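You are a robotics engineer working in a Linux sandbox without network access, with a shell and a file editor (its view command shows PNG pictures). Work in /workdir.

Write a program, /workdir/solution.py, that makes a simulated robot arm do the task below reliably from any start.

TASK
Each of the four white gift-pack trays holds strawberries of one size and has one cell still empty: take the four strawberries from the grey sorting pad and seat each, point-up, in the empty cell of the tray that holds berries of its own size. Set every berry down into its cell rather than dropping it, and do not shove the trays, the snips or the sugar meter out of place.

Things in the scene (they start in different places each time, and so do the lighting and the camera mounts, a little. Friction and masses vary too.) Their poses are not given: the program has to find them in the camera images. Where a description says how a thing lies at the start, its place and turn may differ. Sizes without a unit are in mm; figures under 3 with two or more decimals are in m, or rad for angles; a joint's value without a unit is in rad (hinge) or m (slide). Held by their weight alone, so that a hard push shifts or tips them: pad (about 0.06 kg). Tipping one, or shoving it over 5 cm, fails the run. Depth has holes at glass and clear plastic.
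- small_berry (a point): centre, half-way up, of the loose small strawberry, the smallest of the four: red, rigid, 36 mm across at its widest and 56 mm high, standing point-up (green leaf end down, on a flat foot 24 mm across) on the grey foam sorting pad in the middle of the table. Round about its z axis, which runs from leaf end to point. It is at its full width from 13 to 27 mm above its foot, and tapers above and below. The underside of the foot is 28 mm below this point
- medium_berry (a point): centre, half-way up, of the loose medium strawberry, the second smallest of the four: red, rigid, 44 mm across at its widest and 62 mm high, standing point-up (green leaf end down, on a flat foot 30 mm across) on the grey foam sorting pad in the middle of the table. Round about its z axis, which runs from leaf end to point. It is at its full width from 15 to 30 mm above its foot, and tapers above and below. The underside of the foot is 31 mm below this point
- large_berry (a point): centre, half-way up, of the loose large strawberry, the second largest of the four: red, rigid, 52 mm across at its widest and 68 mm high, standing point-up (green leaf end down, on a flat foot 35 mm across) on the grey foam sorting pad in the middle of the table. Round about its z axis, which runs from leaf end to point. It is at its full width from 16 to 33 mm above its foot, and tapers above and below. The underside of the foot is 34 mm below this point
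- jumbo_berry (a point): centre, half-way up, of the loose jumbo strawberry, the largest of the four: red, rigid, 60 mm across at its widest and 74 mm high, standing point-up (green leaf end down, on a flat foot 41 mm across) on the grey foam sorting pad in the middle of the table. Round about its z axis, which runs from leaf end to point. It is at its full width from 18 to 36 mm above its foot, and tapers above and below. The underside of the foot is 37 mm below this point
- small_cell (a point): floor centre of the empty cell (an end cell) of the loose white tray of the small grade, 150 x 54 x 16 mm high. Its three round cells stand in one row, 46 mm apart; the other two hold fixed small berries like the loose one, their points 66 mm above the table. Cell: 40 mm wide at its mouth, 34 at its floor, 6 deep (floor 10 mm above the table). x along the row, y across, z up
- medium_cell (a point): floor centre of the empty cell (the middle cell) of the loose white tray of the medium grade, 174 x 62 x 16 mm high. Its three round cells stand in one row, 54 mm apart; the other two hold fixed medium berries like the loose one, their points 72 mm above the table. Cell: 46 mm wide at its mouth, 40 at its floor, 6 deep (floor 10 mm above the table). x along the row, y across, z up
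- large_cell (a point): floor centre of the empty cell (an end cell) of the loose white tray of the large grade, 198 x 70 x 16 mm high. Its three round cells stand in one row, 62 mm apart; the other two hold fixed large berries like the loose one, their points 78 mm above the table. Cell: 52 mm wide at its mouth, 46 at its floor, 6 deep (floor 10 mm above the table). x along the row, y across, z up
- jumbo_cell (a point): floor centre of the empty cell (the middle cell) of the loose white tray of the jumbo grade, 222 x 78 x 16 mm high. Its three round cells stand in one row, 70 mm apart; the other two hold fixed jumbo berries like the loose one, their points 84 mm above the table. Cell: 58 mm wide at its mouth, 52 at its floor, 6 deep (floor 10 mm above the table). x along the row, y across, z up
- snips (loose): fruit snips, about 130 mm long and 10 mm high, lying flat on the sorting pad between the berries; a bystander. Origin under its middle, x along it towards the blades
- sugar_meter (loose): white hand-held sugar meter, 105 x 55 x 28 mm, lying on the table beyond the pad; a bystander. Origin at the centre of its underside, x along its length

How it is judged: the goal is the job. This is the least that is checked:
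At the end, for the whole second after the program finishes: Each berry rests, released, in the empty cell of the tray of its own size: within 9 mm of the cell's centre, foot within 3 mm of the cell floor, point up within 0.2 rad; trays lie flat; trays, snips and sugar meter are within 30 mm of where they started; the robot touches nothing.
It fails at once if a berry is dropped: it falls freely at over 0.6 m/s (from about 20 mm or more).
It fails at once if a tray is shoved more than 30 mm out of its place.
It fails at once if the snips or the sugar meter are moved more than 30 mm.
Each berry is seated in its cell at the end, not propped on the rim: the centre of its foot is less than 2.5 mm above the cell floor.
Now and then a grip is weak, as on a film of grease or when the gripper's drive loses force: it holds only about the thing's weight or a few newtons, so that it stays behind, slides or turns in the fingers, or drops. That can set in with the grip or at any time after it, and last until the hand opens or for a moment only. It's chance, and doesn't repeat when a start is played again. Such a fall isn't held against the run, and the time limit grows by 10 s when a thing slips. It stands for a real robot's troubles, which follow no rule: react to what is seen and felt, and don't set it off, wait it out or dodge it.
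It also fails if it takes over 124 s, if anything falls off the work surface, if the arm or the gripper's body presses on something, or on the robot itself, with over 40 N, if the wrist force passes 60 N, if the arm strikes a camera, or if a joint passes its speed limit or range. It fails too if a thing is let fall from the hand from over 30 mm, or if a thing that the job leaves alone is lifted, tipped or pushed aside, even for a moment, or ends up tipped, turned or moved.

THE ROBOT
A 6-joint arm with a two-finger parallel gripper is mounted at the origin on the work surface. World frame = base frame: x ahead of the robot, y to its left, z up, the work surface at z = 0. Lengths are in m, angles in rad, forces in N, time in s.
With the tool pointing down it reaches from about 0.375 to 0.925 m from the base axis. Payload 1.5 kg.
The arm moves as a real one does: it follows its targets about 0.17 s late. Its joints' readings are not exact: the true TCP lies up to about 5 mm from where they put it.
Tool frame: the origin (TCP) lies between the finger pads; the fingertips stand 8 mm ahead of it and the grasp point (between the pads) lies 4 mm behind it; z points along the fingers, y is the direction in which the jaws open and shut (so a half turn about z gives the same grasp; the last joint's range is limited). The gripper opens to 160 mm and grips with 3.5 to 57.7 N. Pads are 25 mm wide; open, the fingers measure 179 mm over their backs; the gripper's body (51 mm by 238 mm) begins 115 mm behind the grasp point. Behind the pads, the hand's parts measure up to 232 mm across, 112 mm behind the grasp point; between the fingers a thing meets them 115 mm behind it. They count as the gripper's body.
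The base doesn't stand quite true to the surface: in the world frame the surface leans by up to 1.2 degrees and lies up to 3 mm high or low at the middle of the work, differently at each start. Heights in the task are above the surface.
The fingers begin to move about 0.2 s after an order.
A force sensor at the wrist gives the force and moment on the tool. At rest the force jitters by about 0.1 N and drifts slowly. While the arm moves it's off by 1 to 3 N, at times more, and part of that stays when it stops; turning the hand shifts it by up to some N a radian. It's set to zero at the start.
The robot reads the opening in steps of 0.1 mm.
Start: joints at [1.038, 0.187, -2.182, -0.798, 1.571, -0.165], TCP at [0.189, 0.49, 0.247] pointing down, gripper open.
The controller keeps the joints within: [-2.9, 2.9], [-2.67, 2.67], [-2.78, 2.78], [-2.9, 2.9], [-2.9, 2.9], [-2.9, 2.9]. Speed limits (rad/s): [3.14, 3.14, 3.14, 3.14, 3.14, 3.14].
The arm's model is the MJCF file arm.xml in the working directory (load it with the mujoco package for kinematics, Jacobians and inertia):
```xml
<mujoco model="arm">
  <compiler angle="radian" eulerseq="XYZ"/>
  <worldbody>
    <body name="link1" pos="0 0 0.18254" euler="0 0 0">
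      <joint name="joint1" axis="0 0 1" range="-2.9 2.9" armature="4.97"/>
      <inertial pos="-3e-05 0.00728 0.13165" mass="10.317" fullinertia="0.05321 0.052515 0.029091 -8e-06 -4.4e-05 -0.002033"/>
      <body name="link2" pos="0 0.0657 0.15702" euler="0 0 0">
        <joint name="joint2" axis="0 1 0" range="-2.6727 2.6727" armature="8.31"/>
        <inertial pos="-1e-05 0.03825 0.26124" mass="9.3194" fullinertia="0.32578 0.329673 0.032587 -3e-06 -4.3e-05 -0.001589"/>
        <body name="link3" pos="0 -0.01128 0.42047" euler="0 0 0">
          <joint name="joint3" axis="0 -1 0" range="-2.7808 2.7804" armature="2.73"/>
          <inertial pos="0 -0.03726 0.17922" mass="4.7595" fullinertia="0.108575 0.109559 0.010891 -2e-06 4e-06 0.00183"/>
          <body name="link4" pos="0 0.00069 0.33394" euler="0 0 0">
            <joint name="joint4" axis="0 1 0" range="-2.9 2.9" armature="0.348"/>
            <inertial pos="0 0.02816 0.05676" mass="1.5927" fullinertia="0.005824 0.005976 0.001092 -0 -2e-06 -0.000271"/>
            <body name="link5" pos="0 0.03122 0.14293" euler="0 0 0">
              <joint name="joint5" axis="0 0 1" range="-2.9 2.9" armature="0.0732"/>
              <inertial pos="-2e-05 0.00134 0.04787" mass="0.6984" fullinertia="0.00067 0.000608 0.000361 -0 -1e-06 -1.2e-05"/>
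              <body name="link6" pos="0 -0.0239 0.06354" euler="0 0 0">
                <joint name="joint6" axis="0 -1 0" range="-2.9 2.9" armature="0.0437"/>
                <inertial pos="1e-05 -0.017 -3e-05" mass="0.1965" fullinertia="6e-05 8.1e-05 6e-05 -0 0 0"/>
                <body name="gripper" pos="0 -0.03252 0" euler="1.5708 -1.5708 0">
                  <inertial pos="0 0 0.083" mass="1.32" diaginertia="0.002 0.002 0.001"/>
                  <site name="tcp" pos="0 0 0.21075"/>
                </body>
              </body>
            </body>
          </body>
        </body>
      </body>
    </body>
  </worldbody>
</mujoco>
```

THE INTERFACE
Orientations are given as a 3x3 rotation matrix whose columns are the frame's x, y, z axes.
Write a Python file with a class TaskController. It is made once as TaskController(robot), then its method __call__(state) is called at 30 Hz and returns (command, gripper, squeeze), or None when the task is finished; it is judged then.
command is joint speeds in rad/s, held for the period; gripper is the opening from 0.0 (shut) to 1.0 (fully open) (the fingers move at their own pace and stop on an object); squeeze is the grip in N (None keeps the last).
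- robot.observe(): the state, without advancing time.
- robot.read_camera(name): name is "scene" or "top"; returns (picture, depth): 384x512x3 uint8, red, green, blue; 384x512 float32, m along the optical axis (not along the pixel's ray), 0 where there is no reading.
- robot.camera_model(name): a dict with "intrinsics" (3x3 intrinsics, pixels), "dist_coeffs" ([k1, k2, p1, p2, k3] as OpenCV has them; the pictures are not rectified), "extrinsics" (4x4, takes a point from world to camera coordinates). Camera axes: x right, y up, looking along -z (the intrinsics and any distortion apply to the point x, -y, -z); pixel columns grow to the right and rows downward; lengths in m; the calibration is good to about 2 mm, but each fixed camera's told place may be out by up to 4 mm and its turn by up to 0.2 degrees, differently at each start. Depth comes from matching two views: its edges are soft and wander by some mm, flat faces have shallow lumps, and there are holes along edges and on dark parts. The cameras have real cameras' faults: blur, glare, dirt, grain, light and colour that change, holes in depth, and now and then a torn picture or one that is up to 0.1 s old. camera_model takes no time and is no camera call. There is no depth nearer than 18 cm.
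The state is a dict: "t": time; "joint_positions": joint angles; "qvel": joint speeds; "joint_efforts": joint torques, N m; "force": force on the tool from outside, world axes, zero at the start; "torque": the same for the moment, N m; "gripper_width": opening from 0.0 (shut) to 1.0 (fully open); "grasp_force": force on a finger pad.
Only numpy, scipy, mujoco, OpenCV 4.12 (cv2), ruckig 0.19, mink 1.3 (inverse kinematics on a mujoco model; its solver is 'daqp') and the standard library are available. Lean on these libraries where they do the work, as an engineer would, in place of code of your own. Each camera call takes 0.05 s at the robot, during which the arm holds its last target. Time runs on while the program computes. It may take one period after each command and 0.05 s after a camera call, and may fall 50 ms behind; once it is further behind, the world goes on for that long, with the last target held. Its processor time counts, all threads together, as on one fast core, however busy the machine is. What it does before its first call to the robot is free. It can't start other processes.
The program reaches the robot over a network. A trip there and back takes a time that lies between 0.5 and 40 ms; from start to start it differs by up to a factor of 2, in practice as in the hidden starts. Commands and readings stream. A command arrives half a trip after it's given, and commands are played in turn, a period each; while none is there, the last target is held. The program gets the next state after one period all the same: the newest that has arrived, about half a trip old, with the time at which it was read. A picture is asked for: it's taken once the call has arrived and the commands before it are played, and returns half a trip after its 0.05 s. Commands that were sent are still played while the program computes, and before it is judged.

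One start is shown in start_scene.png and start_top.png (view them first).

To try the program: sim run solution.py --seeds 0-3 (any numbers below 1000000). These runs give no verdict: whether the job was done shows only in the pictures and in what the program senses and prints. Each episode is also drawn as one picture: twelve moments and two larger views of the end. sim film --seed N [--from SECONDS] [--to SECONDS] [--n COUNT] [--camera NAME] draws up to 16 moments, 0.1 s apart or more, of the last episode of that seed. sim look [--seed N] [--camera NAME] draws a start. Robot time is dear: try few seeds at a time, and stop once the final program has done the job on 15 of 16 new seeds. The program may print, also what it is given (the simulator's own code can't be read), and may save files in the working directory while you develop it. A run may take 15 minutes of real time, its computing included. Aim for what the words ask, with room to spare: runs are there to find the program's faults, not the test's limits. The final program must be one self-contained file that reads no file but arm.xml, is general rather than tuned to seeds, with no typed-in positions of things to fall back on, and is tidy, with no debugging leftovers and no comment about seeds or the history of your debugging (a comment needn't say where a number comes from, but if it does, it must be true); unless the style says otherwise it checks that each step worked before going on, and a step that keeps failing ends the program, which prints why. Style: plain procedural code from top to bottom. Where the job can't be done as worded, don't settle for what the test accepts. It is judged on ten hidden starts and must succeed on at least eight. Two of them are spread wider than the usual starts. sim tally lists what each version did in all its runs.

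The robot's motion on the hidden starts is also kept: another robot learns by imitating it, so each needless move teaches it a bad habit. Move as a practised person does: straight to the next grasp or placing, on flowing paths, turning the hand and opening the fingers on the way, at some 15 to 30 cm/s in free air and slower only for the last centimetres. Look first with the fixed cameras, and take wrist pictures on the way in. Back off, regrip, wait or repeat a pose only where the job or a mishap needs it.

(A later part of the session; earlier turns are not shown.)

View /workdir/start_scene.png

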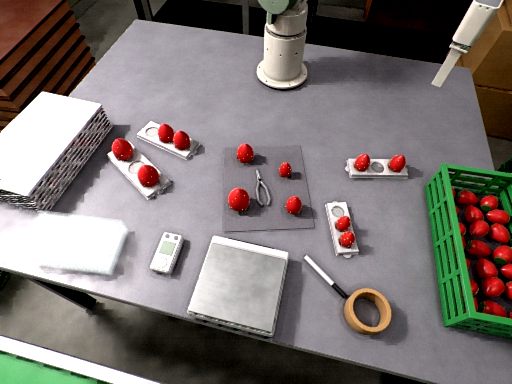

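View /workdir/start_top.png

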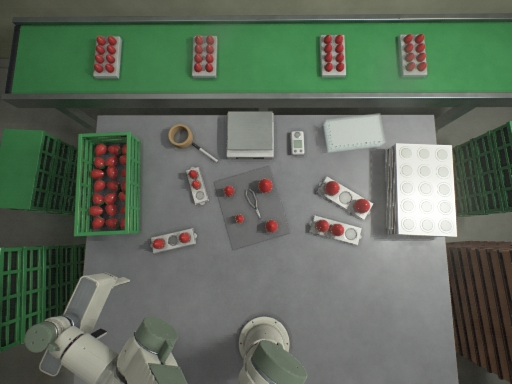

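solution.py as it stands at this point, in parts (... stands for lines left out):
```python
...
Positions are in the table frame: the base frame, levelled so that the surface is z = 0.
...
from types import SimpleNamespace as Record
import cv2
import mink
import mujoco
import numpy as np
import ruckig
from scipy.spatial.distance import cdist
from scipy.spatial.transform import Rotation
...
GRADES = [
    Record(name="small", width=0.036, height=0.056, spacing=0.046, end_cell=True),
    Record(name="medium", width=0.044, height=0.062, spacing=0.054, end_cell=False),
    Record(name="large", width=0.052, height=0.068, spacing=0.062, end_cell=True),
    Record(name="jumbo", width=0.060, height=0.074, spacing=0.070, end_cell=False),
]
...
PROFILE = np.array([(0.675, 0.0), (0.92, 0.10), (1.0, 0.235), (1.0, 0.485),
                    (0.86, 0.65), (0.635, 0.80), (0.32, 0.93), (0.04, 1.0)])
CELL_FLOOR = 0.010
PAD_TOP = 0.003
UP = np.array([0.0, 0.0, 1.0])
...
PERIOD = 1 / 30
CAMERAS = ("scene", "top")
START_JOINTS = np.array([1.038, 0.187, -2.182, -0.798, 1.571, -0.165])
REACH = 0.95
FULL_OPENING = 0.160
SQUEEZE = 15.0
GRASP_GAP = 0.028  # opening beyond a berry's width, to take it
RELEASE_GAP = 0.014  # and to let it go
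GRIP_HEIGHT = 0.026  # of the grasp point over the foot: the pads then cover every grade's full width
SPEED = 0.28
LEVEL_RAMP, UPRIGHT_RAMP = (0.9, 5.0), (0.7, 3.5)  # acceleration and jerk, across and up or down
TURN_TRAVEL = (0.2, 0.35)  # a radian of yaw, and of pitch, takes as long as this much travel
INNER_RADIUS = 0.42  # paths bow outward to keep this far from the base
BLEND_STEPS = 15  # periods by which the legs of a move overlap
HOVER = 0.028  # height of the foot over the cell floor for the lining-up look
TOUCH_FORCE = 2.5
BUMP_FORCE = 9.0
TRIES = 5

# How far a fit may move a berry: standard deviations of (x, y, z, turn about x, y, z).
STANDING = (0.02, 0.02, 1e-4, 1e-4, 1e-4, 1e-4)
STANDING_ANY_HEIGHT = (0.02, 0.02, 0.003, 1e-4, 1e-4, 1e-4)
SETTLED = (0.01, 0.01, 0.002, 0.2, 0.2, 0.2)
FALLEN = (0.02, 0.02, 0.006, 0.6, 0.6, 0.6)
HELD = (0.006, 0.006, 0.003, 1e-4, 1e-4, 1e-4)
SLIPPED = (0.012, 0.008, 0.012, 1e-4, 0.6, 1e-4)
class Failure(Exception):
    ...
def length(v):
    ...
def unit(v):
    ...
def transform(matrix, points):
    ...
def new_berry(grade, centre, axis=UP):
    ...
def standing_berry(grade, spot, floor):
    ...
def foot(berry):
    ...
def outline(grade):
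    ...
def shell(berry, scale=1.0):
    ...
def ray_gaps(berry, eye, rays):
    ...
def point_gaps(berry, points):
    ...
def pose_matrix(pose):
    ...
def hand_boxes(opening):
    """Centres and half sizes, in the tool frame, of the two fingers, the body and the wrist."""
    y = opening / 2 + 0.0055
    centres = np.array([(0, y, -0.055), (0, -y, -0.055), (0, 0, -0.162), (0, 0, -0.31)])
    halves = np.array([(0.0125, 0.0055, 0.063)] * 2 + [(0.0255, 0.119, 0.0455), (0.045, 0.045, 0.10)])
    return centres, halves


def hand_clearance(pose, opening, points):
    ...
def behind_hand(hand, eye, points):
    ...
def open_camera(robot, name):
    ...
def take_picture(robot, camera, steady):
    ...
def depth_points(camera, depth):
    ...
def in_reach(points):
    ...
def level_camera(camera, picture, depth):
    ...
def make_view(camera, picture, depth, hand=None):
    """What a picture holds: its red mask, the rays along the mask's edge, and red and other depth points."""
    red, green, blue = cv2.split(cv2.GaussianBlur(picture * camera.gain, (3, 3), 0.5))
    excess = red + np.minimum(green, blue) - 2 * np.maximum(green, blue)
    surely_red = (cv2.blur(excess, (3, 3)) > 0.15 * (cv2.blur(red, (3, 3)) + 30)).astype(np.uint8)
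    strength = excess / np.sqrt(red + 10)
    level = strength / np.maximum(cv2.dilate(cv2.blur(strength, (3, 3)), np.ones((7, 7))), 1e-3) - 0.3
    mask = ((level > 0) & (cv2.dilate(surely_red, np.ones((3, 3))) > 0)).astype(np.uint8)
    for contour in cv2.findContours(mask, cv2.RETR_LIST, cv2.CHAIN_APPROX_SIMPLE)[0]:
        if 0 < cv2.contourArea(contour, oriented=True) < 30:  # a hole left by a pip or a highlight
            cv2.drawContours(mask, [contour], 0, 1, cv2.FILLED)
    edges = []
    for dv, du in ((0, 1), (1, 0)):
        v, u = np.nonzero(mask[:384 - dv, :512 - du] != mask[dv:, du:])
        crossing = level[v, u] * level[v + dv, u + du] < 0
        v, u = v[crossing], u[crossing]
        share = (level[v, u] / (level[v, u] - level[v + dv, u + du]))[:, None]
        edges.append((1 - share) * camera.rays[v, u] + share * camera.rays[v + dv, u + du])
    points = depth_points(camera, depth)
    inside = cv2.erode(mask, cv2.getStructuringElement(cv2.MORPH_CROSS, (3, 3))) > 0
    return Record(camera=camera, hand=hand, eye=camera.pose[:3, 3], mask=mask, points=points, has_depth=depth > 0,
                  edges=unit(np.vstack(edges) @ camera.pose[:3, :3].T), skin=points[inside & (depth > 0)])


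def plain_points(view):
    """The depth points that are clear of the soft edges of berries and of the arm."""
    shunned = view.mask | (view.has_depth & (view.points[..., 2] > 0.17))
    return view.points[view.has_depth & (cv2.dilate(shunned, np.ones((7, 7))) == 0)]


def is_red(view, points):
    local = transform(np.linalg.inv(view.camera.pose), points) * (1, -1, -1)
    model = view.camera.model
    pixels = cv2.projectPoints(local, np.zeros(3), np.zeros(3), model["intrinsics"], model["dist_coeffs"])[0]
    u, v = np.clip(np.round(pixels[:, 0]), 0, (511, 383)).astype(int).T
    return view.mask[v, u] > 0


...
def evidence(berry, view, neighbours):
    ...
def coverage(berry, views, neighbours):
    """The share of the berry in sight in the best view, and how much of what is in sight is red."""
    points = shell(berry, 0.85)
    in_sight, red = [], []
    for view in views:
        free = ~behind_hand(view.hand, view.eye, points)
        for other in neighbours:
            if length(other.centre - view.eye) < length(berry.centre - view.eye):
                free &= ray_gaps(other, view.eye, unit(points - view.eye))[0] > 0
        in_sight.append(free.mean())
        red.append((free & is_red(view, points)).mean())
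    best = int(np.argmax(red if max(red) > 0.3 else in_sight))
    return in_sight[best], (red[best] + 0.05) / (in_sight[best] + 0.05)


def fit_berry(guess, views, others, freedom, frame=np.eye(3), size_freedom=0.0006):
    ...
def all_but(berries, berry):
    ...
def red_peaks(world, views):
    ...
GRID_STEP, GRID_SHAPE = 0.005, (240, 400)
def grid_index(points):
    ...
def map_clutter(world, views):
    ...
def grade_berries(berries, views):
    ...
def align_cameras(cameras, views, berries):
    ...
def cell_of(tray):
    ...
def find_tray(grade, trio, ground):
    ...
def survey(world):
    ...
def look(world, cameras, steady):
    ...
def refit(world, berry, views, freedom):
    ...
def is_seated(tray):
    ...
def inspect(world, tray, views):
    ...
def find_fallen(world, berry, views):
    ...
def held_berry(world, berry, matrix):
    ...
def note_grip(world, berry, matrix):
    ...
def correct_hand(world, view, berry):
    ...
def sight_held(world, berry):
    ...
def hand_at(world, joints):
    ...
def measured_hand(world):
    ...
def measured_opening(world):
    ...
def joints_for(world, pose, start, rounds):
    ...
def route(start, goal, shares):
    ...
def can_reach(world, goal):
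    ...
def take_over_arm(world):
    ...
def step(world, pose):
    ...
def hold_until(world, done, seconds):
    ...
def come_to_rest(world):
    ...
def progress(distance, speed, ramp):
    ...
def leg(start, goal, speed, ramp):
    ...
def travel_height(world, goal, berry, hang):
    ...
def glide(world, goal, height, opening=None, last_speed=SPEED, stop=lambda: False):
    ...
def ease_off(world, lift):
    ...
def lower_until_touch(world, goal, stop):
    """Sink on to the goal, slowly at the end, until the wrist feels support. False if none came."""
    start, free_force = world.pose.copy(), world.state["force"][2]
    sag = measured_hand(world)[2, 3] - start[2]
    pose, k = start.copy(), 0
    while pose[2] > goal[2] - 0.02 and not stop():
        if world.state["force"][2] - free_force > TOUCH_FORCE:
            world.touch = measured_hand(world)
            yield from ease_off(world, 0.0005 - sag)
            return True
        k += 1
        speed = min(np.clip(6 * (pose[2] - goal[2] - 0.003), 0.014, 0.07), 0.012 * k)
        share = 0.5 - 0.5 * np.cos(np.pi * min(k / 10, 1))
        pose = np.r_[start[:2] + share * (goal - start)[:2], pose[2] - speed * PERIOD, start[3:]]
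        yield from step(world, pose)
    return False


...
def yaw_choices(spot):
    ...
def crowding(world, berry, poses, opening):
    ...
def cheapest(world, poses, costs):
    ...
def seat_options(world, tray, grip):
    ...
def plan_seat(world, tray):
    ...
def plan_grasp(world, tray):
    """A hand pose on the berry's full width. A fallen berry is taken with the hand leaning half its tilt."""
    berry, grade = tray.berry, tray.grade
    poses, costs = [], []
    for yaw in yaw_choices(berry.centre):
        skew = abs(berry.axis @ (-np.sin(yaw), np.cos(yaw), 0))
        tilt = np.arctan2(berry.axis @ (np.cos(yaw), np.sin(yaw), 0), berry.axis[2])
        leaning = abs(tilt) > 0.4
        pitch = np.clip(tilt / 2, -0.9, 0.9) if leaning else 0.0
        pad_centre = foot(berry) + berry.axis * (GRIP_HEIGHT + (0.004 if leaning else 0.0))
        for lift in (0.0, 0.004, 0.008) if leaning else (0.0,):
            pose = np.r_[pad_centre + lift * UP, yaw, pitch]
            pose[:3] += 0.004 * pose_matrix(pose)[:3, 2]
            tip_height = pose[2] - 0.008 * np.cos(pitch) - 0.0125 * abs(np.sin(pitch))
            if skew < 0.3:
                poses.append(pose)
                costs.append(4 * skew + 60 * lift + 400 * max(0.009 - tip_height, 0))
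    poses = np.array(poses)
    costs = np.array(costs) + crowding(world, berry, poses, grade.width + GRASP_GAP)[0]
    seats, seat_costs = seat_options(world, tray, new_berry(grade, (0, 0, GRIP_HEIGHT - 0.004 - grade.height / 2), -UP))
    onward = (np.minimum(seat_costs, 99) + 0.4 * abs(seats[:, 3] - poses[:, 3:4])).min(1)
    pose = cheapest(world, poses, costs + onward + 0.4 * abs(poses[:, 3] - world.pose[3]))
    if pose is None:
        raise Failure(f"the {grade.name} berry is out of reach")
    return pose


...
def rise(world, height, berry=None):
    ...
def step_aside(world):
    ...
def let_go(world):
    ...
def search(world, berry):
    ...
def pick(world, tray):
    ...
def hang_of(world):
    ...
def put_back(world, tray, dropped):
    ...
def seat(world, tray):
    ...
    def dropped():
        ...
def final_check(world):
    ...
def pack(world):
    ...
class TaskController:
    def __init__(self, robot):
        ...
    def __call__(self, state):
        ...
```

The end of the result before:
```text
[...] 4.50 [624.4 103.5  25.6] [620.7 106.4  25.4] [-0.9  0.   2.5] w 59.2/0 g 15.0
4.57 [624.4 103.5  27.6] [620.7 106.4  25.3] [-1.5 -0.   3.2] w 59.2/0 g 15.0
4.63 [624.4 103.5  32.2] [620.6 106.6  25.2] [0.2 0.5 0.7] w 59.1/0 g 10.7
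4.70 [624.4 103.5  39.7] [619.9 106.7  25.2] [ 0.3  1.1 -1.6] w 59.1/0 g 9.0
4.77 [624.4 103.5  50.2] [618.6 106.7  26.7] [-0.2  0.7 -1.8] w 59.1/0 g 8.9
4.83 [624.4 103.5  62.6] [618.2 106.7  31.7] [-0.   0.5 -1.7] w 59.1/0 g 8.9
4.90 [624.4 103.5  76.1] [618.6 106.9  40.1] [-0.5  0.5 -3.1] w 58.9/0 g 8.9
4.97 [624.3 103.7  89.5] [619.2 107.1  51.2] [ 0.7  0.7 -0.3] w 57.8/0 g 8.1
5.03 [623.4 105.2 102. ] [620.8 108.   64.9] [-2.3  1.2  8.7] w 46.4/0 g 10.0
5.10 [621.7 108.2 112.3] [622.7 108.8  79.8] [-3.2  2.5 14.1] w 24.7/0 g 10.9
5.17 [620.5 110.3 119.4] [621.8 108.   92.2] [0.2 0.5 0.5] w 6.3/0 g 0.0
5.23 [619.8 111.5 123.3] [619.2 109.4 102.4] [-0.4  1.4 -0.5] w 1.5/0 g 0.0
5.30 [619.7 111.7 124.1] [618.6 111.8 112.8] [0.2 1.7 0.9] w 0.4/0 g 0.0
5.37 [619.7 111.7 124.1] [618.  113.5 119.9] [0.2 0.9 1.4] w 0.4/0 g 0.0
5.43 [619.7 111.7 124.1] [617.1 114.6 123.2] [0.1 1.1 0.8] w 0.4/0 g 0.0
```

```bash
cd /workdir; python - <<'E'
s=open('solution.py').read()
def rep(a,b):
    global s
    assert s.count(a)==1,a
    s=s.replace(a,b)
rep("(0, 0, -0.162), (0, 0, -0.31)","(0, 0, -0.1645), (0, 0, -0.31)")
rep("(0.0255, 0.119, 0.0455)","(0.0255, 0.119, 0.046)")
rep("GRIP_HEIGHT = 0.026","GRIP_HEIGHT = 0.028")
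rep("(0.004 if leaning else 0.0)","(0.002 if leaning else 0.0)")
rep("TOUCH_FORCE = 2.5\n","TOUCH_FORCE, LIGHT_TOUCH_FORCE = 2.5, 1.2  # the light one counts once the floor is due\n")
rep('''        if world.state["force"][2] - free_force > TOUCH_FORCE:
            world.touch = measured_hand(world)
''','''        due = measured_hand(world)[2, 3] - sag < goal[2] + 0.001
        if world.state["force"][2] - free_force > (LIGHT_TOUCH_FORCE if due else TOUCH_FORCE):
            world.touch = measured_hand(world)
''')
# arm above the hand as an occluder
rep('''    edges = []
    for dv, du in ((0, 1), (1, 0)):''','''    points = depth_points(camera, depth)
    behind_arm = cv2.dilate(((depth > 0) & (points[..., 2] > 0.33)).astype(np.uint8), np.ones((9, 9))) > 0
    edges = []
    for dv, du in ((0, 1), (1, 0)):''')
rep("crossing = level[v, u] * level[v + dv, u + du] < 0","crossing = (level[v, u] * level[v + dv, u + du] < 0) & ~behind_arm[v, u]")
rep('''    points = depth_points(camera, depth)
    inside = cv2.erode(mask, cv2.getStructuringElement(cv2.MORPH_CROSS, (3, 3))) > 0
    return Record(camera=camera, hand=hand, eye=camera.pose[:3, 3], mask=mask, points=points, has_depth=depth > 0,
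                  edges=unit(np.vstack(edges) @ camera.pose[:3, :3].T), skin=points[inside & (depth > 0)])
''','''    inside = cv2.erode(mask, cv2.getStructuringElement(cv2.MORPH_CROSS, (3, 3))) > 0
    return Record(camera=camera, hand=hand, eye=camera.pose[:3, 3], mask=mask, behind_arm=behind_arm,
                  points=points, has_depth=depth > 0, skin=points[inside & (depth > 0) & ~behind_arm],
                  edges=unit(np.vstack(edges) @ camera.pose[:3, :3].T))
''')
rep("def is_red(view, points):\n",'def pixels_of(view, points):\n    """The rows and the columns in which the points appear."""\n')
rep("    return view.mask[v, u] > 0\n","    return v, u\n")
rep('''        free = ~behind_hand(view.hand, view.eye, points)
''','''        pixels = pixels_of(view, points)
        free = ~behind_hand(view.hand, view.eye, points) & ~view.behind_arm[pixels]
''')
rep("(free & is_red(view, points))","(free & (view.mask[pixels] > 0))")
open('solution.py','w').write(s)
E
cat > inj_tail.py <<'E'

# forced mid-air drops (development only)
RNG=np.random.default_rng();ST=Record(n=0,left=2,at=None,open=0,held=False)
def INJECT(w,st,r):
    holding=r[1]==0 and st['grasp_force']>10
    if r[1]>0: ST.held=False;ST.at=None;ST.open=0
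    elif holding and not ST.held:
        ST.held=True;ST.n+=1
        if ST.left and RNG.random()<0.55 and abs(w.pose[4])<.1: ST.at=st['t']+RNG.uniform(.5,2.3)
    if ST.at and st['t']>ST.at: ST.at=None;ST.open=4;ST.left-=1;print(T(),'DROP at',w.pose[:3]*1000)
    if ST.open: ST.open-=1;return r[0],(w.grip.grade.width+.004)/.16,r[2]
    return r
E
cat solution.py dbg_tail.py inj_tail.py > inj.py; sim run inj.py --seeds 30-33 | grep -v -e ' touch True -\?[01]\.'
```

```text
seed 30: ran (59.08 s, 2.54 s of it while the program computed)
  peaks (forces smoothed over 0.04 s; joint_speed as a share of its limit): {'wrist_N': 9.65, 'joint_speed': 0.56}
  printed:
    0.0 grasp jumbo [499.6 129.1  27. ] [74.6  0. ] clear 22
    4.2  seat [509.7 372.6  35. ] [10.4 -0. ] clear 10 w 59.1
    5.1 DROP at [501.8 181.3 128.8]
    6.2 s: the jumbo berry did not reach its cell; looking for it
    7.6  fallen True (array([485.7, 202.9,  26.1]), array([ -4.6, -92.5, -37.8]), np.float64(0.32), np.float64(1.0))
    8.3  fallen True (array([485.7, 202.9,  25.8]), array([ -5. , -92.8, -36.8]), np.float64(0.29), np.float64(1.0))
    8.3 grasp jumbo [486.  212.6  25.9] [-89.   51.6] clear 21
    no seat
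    16.7  touch True 10.5
    16.9 s: the jumbo berry did not reach its cell; looking for it
    18.8  fallen True (array([482.7, 187.3,  32.5]), array([ -0.9, -97.9,  20.5]), np.float64(0.35), np.float64(1.0))
    19.4  fallen True (array([482.8, 187.2,  32.5]), array([ -1.2, -97.7,  21.4]), np.float64(0.34), np.float64(1.0))
    19.4 grasp jumbo [482.9 196.5  27.9] [-90.5  38.8] clear 16
    22.4  seat [512.2 372.3  37.1] [ -6.8 -38.8] clear 7 w 58.9
    26.1  sight jumbo n 1 d [-11.   -1.8  -5.5] mis 0.12 vis 0.87 grip [ -7.2   3.1 -11.4] tilt 0.68 w 58.9
    27.3 grasp large [530.9 -20.   26.5] [-2.2  0. ] clear 16
    30.2  inspect jumbo seated foot [ 1.4 -0.4 -0.5] tilt 0.02 mis 0.09 vis 0.99 tray [-0.5  0. ]
    30.5  seat [ 534.8 -274.9   34.9] [-18.6  -0.1] clear 7 w 51.3
    31.8 DROP at [ 533.1 -161.1  122.8]
    32.7 s: the large berry did not reach its cell; looking for it
    34.3  fallen True (array([ 510.5, -150.8,   32.8]), array([ 5.4, -2.9, 99.8]), np.float64(0.09), np.float64(1.0))
    34.8  fallen True (array([ 510.6, -150.7,   32.8]), array([ 5.6, -1.8, 99.8]), np.float64(0.09), np.float64(1.0))
    34.8 grasp large [ 510.6 -150.7   22.8] [-16.4   0. ] clear 103
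    37.1  seat [ 537.  -282.4   35.1] [-19.2  -0.1] clear 7 w 51.5
          shift [-4.  -1.7 -3.6]39.1  sight large n 1 d [-2.  -3.4  0.4] mis 0.13 vis 0.34 grip [  1.4   1.  -13. ] tilt 0.00 w 51.3
    40.5 grasp medium [624.4   0.   26.3] [0. 0.] clear 15
    43.1  inspect large seated foot [ 2.6 -0.2 -0.7] tilt 0.05 mis 0.13 vis 1.00 tray [ 1.4 -0. ]
    43.4  seat [ 404.9 -452.2   34.9] [ 3.4 -0.1] clear 9 w 43.6
          shift [-0.3  0.3 -1.3]46.9  sight medium n 1 d [-0.9  0.3  1.1] mis 0.13 vis 0.61 grip [-1.2 -0.1 -8.4] tilt 0.00 w 43.5
    48.3 grasp small [652.4  80.5  25.6] [7. 0.] clear 10
    52.1  inspect medium seated foot [ 0.8 -1.1 -0.4] tilt 0.04 mis 0.15 vis 0.98 tray [0.  0.4]
    52.5  seat [614.2 271.2  35. ] [ 6.7 -0.1] clear 10 w 34.6
          shift [-0.2 -0.4 -0.7]54.5  sight small n 1 d [ 0.4 -0.5  0.9] mis 0.10 vis 0.70 grip [-0.   0.1 -4.6] tilt 0.00 w 34.6
    57.7  inspect small seated foot [ 1.3  0.6 -0.5] tilt 0.05 mis 0.10 vis 1.00 tray [ 0.1 -0.9]
    all four berries are seated
    force drops [5.3, 32.0] /workdir/runs/1799216419_2645.pkl
seed 31: ran (24.28 s, 1.62 s of it while the program computed)
  peaks (forces smoothed over 0.04 s; joint_speed as a share of its limit): {'wrist_N': 10.87, 'joint_speed': 0.58}
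  printed:
    0.0 grasp jumbo [504.1 129.9  27. ] [66.  0.] clear 49
    3.9  seat [574.3 278.4  35.1] [ 8.7 -0.1] clear 10 w 59.4
    5.6 DROP at [574.3 278.4  86.1]
          shift [-2.4 -2.   1.4]6.4  sight jumbo n 10 d [ 13.1  -3.  -10.4] mis 1.77 vis 0.86 grip [15.7  0.5 17.5] tilt 0.42 w 53.4
    6.4  seat [552.9 275.7  56.6] [  8.7 -24. ] clear 20 w 53.4
    8.6  sight jumbo n 1 d [-3.  -1.4  3.2] mis 0.44 vis 0.94 grip [14.1  1.5 13.2] tilt 0.42 w 53.4
    9.4  touch True 5.8
    10.1  sight jumbo n 1 d [ 0.9 -0.4  1.1] mis 0.41 vis 0.93 grip [15.3  2.  12.6] tilt 0.42 w 53.4
    10.8  touch True 7.0
    14.2  touch True 3.6
    14.5 s: the jumbo berry did not reach its cell; looking for it
    16.2  fallen True (array([500.6, 194.2,  29.6]), array([-99.2,  -2.5,  12.3]), np.float64(0.37), np.float64(1.0))
    16.8  fallen True (array([501.1, 194.2,  30.1]), array([-99.1,  -2.6,  12.9]), np.float64(0.37), np.float64(1.0))
    16.8 grasp jumbo [510.6 193.7  34.2] [-13.2 -41.2] clear -5
    19.7 s: the jumbo berry did not reach its cell; looking for it
    22.1  fallen True (array([500.6, 198. ,  28.7]), array([-99.2,  -7.7,   9.5]), np.float64(0.38), np.float64(1.0))
    22.7  fallen True (array([500.5, 197.9,  28.6]), array([-99.3,  -8.8,   8.2]), np.float64(0.38), np.float64(1.0))
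    stopped: the jumbo berry is out of reach
    force drops [5.8] /workdir/runs/1799216329_2643.pkl
seed 32: ran (44.72 s, 1.37 s of it while the program computed)
  peaks (forces smoothed over 0.04 s; joint_speed as a share of its limit): {'wrist_N': 36.03, 'joint_speed': 0.31}
  printed:
    0.0 grasp jumbo [ 563.3 -135.5   27. ] [98.2  0. ] clear 21
    4.9  seat [ 419.7 -336.    35. ] [73.1  0.1] clear 8 w 59.1
    5.7 DROP at [ 539.  -169.5  128.4]
    6.7 s: the jumbo berry did not reach its cell; looking for it
    8.0  fallen True (array([ 558.9, -238.1,   35.2]), array([-6.6,  3.1, 99.7]), np.float64(0.14), np.float64(1.0))
    8.6  fallen True (array([ 559. , -238. ,   35.4]), array([-6.2,  3.6, 99.7]), np.float64(0.14), np.float64(1.0))
    8.6 grasp jumbo [ 559.  -238.    22.4] [71.5  0. ] clear 27
    10.9  seat [ 420.  -335.3   35.2] [73.1  0. ] clear 8 w 59.1
          shift [-4.5  3.9 -0.5]13.2  sight jumbo n 1 d [-6.5  3.8  0.7] mis 0.20 vis 0.77 grip [ -0.5  -1.8 -12.9] tilt -0.00 w 59.1
    13.2 DROP at [ 415.5 -331.5   62.4]
    13.7  touch True 17.8
          shift [ 1.5 -0.2 -0.4]14.3  sight jumbo n 1 d [  4.9   2.8 -12. ] mis 0.42 vis 0.77 grip [ 3.4  0.5 -1.4] tilt -0.00 w 58.1
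    14.9  touch True 4.3
          shift [-0.8  0.5  0.1]15.7  sight jumbo n 1 d [-2.3 -1.7 -3.7] mis 0.20 vis 0.76 grip [ 0.8 -0.3  2.3] tilt -0.00 w 58.1
    17.0 grasp large [422.7 -94.2  27.3] [64.8  0. ] clear 20
    19.4  inspect jumbo seated foot [ 0.2  0.9 -1.4] tilt 0.02 mis 0.09 vis 1.00 tray [-0.4 -2. ]
    19.7  seat [ 559.1 -327.4   35.1] [4. 0.] clear 11 w 51.3
          shift [ 0.7 -0.1 -1.7]22.1  sight large n 1 d [-0.  -0.2 -2.2] mis 0.49 vis 0.72 grip [-0.7  0.1 -8.4] tilt -0.00 w 51.3
    23.6 grasp medium [602.1 -31.1  27.4] [40.  0.] clear 20
    26.1  inspect large seated foot [ 3.8 -0.9 -1.4] tilt 0.10 mis 0.15 vis 0.99 tray [ 0.  -0.1]
    26.4  seat [525.8 254.9  35. ] [43.  -0.1] clear 10 w 43.1
    27.5 s: the medium berry did not reach its cell; looking for it
    28.8  fallen True (array([601.6, -30.9,  34.3]), array([ -1. ,   1.1, 100. ]), np.float64(0.11), np.float64(1.0))
    28.8 grasp medium [601.6 -30.9  27.3] [40.  0.] clear 19
    30.7  seat [525.9 254.8  35. ] [43.  -0.1] clear 10 w 43.1
          shift [-0.5 -1.7  0.8]33.3  sight medium n 1 d [ 0.4 -1.3 -0.7] mis 0.06 vis 0.28 grip [ 0.4  0.3 -4.5] tilt 0.00 w 42.9
    34.5 grasp small [512.   30.4  25.8] [12.  0.] clear 26
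    36.8  inspect medium seated foot [ 2.9 -1.8  0.1] tilt 0.09 mis 0.35 vis 1.00 tray [ 0.7 -0. ]
    37.1  seat [361.5 445.8  35.1] [-26.3  -0.1] clear 11 w 34.8
          shift [ 0.6 -2.7  0.1]40.2  sight small n 1 d [ 1.8 -4.1 -1.4] mis 0.45 vis 0.89 grip [ 0.9  0.7 -1.5] tilt 0.00 w 34.6
    41.5  touch True -3.4
    43.4  inspect small seated foot [ 2.9  0.9 -0.1] tilt 0.04 mis 0.08 vis 0.83 tray [ 0.7 -0.1]
    all four berries are seated
    force drops [6.0, 13.4, 26.6, 31.3] /workdir/runs/1799216429_2646.pkl
seed 33: stopped at 91.52 s: the program stopped with an error, or used up its computing time (91.52 s, 3.76 s of it while the program computed)
  peaks (forces smoothed over 0.04 s; joint_speed as a share of its limit): {'wrist_N': 10.55, 'joint_speed': 0.48}
  printed:
    Traceback (most recent call last):
      File "/workdir/inj.py", line 1037, in __call__
        pickle.dump((LOG,PICS,{k:v for k,v in vars(w).items() if k not in('robot','arm','task')}),open(fn,'wb'))
        ~~~~~~~~~~~^^^^^^^^^^^^^^^^^^^^^^^^^^^^^^^^^^^^^^^^^^^^^^^^^^^^^^^^^^^^^^^^^^^^^^^^^^^^^^^^^^^^^^^^^^^^^
    OSError: [Errno 27] File too large
    0.0 grasp jumbo [444.3 -49.   27. ] [36.7  0. ] clear 22
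    4.3  seat [ 428.1 -392.1   35. ] [ 9.1 -0.1] clear 9 w 59.5
    5.5 s: the jumbo berry did not reach its cell; looking for it
    6.7  fallen True (array([441.9, -44.4,  41.4]), array([-6.8,  4.9, 99.6]), np.float64(0.11), np.float64(1.0))
    7.3  fallen True (array([441.8, -44.4,  41.3]), array([-6.2,  5.5, 99.7]), np.float64(0.11), np.float64(1.0))
    7.3 grasp jumbo [441.8 -44.4  28.3] [37.2  0. ] clear 21
    9.3  seat [ 428.8 -392.3   34.9] [ 9.  -0.1] clear 9 w 58.9
          shift [-3.7  1.8  0.4]12.2  sight jumbo n 1 d [-1.3  3.  -1.7] mis 0.20 vis 0.73 grip [  1.7  -0.8 -10. ] tilt 0.00 w 58.9
    13.5 grasp large [477.3  84.9  27.4] [1.5 0. ] clear 17
    16.8  inspect jumbo seated foot [ 0.7 -1.1  0.9] tilt 0.03 mis 0.19 vis 0.94 tray [-0.4  0.1]
    17.1  seat [482.3 310.1  35.1] [-18.7  -0.1] clear 11 w 51.1
          shift [ 0.6 -2.9  0.1]19.4  sight large n 1 d [ 0.7 -3.8 -3. ] mis 0.21 vis 0.93 grip [-0.6  0.8 -5.8] tilt 0.00 w 50.8
    20.7 grasp medium [621.9 -72.1  27.3] [-49.6   0. ] clear 48
    23.7  inspect large seated foot [ 0.9 -0.7 -1. ] tilt 0.04 mis 0.22 vis 1.00 tray [-0.1  0.6]
    24.0  seat [602.2 273.3  35. ] [-61.5  -0.1] clear 10 w 43.1
          shift [-1.5 -0.2 -0.6]26.7  sight medium n 1 d [-0.7 -2.8 -0.4] mis 0.08 vis 0.54 grip [ 2.1  0.5 -6.3] tilt 0.00 w 43.1
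    28.1 grasp small [633.   47.1  27.3] [-21.5   0. ] clear 14
    30.4  inspect medium seated foot [ 2.4 -1.4 -0.8] tilt 0.05 mis 0.17 vis 1.00 tray [0.  0.3]
    30.8  seat [ 601.2 -295.9   35.2] [-0.5 -0.1] clear 10 w 34.8
    31.8 DROP at [624.  -50.6 111.2]
    32.8 s: the small berry did not reach its cell; looking for it
    34.0  fallen True (array([ 600.2, -152.5,   16.2]), array([-22.1, -97.5,   0.9]), np.float64(0.71), np.float64(1.0))
    34.6  fallen True (array([ 600.1, -152.7,   16. ]), array([-22.1, -97.5,  -0.2]), np.float64(0.69), np.float64(1.0))
    34.6 grasp small [ 600.2 -151.9   21.1] [ 80.3 -45.1] clear 26
    37.8  seat [ 598.  -290.7   37.5] [111.3  45.1] clear 6 w 34.8
    41.4  sight small n 10 d [-1.3  1.2  0.1] mis 1.42 vis 0.42 grip [-2.3  1.5  2.7] tilt -0.96 w 34.6
    41.4  seat [ 597.4 -293.3   37.7] [111.3  55.1] clear 5 w 34.6
    43.4  sight small n 10 d [0.3 0.5 0. ] mis 1.08 vis 0.45 grip [ 8.6  3.4 -4.2] tilt 1.36 w 34.6
    no seat
    46.7  touch True 18.4
    47.0 s: the small berry did not reach its cell; looking for it
    48.8  fallen True (array([ 596.4, -171.3,   16.4]), array([30.5, 95.2,  2.7]), np.float64(0.71), np.float64(1.0))
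    49.4  fallen True (array([ 596.1, -171.4,   16.6]), array([26.4, 96.4,  4.1]), np.float64(0.74), np.float64(1.0))
    49.4 grasp small [ 596.  -172.2   21.8] [78.5 43.8] clear 35
    52.1  seat [ 594.4 -296.7   37.4] [  8.1 -43.8] clear 6 w 34.6
    55.9  sight small n 10 d [-2.1  1.   1.1] mis 0.59 vis 0.78 grip [ 4.1 -1.3  1.5] tilt 0.76 w 34.5
    56.5  touch True 10.4
    57.3  sight small n 10 d [ 0.6 -0.2 -0.2] mis 0.58 vis 0.79 grip [ 4.4 -1.   2. ] tilt 0.76 w 34.5
    57.9  touch True 10.3
    58.8  sight small n 10 d [-0.4  1.1  0.5] mis 0.59 vis 0.80 grip [ 4.5 -2.2  1.5] tilt 0.76 w 34.5
    59.4  touch True 10.6
    63.4  touch True -2.3
    63.7 s: the small berry did not reach its cell; looking for it
    65.5  fallen True (array([ 597.4, -160.5,   16.7]), array([-23. , -97.2,   4.5]), np.float64(0.63), np.float64(1.0))
    66.1  fallen True (array([ 599.8, -151. ,   17.2]), array([25.8, 96.5,  4. ]), np.float64(0.65), np.float64(1.0))
    66.8  fallen True (array([ 596.5, -161.8,   15.6]), array([-28.4, -95.8,  -3.4]), np.float64(0.68), np.float64(1.0))
    67.3  fallen True (array([ 597. , -160.9,   16. ]), array([-22.9, -97.3,   4.1]), np.float64(0.61), np.float64(1.0))
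    67.3 grasp small [ 597.  -160.1   21.1] [ 79.5 -43.8] clear 31
    70.2  seat [ 598.1 -290.7   37.8] [111.3  43.8] clear 7 w 34.8
    73.8  sight small n 10 d [-1.7  1.1  0.2] mis 1.35 vis 0.41 grip [ 6.1  0.  -5.9] tilt 1.11 w 34.6
    no seat
    76.9  touch True 13.0
    77.1 s: the small berry did not reach its cell; looking for it
    79.0  fallen True (array([ 590.4, -188.6,   16.9]), array([-13.4, -99. ,   4.2]), np.float64(0.63), np.float64(1.0))
    79.5  fallen True (array([ 590.3, -188.6,   16.9]), array([-13. , -99. ,   4.6]), np.float64(0.63), np.float64(1.0))
    79.5 grasp small [ 590.3 -187.8   22.1] [ 85.4 -43.7] clear 33
    82.3  seat [ 598.2 -290.4   37.9] [111.3  43.7] clear 7 w 34.8
    85.8  sight small n 10 d [-2.2 -0.2  1. ] mis 1.28 vis 0.43 grip [ 6.7 -0.5 -3.2] tilt 1.45 w 34.6
    no seat
    88.8  touch True 18.8
    89.1 s: the small berry did not reach its cell; looking for it
    91.0  fallen True (array([ 588.1, -212.9,   17.7]), array([ -8.8, -99.4,   6.2]), np.float64(0.55), np.float64(1.0))
    91.5  fallen True (array([ 588.1, -212.9,   17.9]), array([ -7.5, -99.5,   6.6]), np.float64(0.55), np.float64(1.0))
    stopped: the small berry is not seated after 5 tries
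    force drops [4.5, 18.4, 32.0] /workdir/runs/1799216647_2647.pkl
seed 30 drawn, picture: /workdir/pics/film_31_30.png
seed 31 drawn, picture: /workdir/pics/film_31_31.png
seed 32 drawn, picture: /workdir/pics/film_31_32.png
seed 33 drawn, picture: /workdir/pics/film_31_33.png
4 run
```

```bash
cd /workdir; cat > l8.py <<'E'
import pickle,sys,numpy as np,cv2
import solution as S
rows=[]
for fn,sel in (('runs/1799216419_2645.pkl',[(7.6,[.486,.203,.026]),(18.8,[.483,.187,.032]),(26.1,[.512,.372,.07])]),('runs/1799216329_2643.pkl',[(6.4,[.574,.278,.06]),(16.2,[.5,.194,.03]),(22.1,[.5,.198,.03])]),('runs/1799215718_16397.pkl',[(28.8,[.538,-.44,.03])])):
  L,P,w=pickle.load(open(fn,'rb'));w=S.Record(**w)
  for t,p in sel:
    r=[]
    for c in w.cameras:
      _,n,(im,dep),st=min([x for x in P if x[1]==c.name],key=lambda x:abs(x[3]['t']-t))
      V=S.make_view(c,im,dep);v,u=S.pixels_of(V,np.array([p]))
      for a in (im,np.dstack([V.mask*255]*3)): r.append(cv2.resize(cv2.getRectSubPix(a,(50,50),(int(u[0]),int(v[0])))[:,:,::-1],(280,280),interpolation=cv2.INTER_CUBIC))
    rows.append(np.vstack(r))
cv2.imwrite('pics/z.png',np.hstack(rows))
E
python l8.py; sim film --seed 33 --from 33 --to 48 --n 16; sim film --seed 31 --from 5 --to 23 --n 16
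```

View /workdir/pics/z.png

```text
picture: /workdir/pics/part_1_33.png
picture: /workdir/pics/part_2_31.png
```

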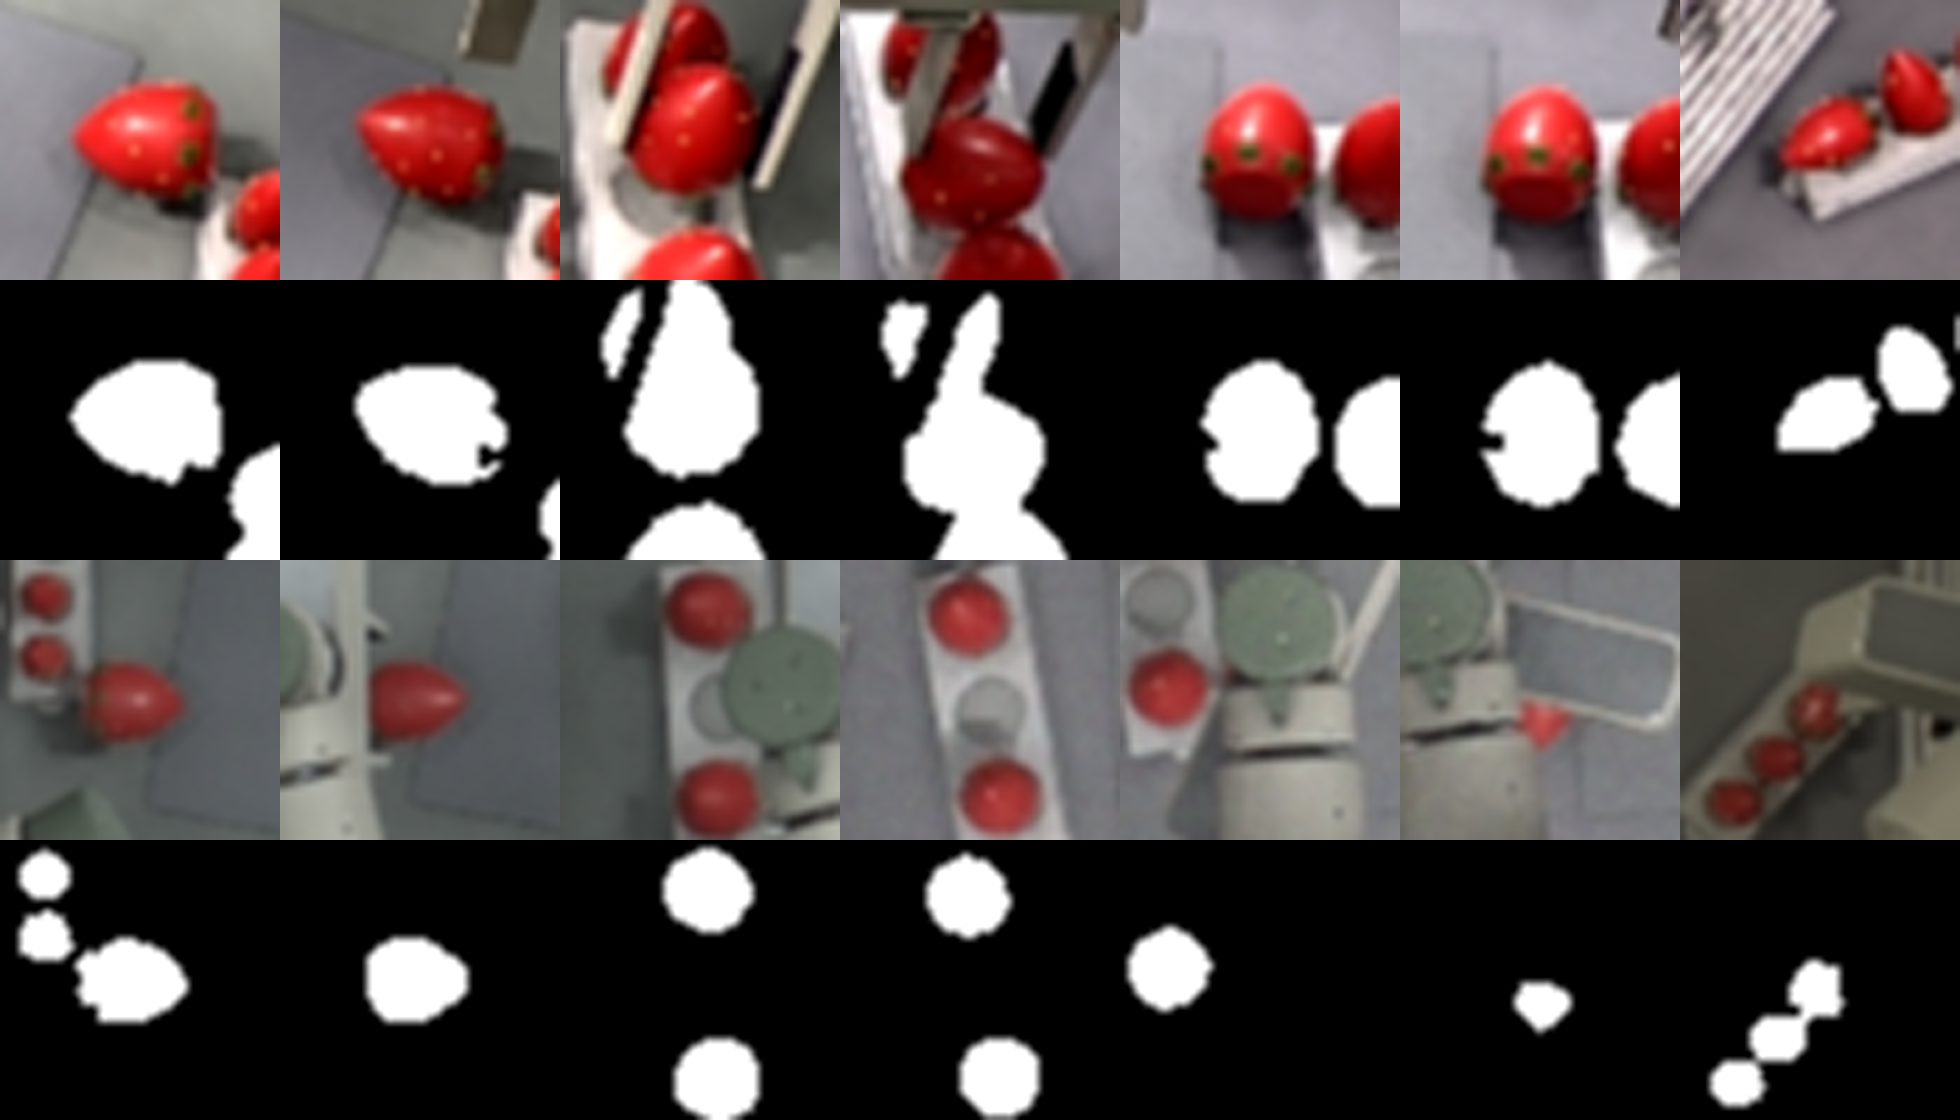

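View /workdir/pics/part_1_33.png

View /workdir/pics/part_2_31.png

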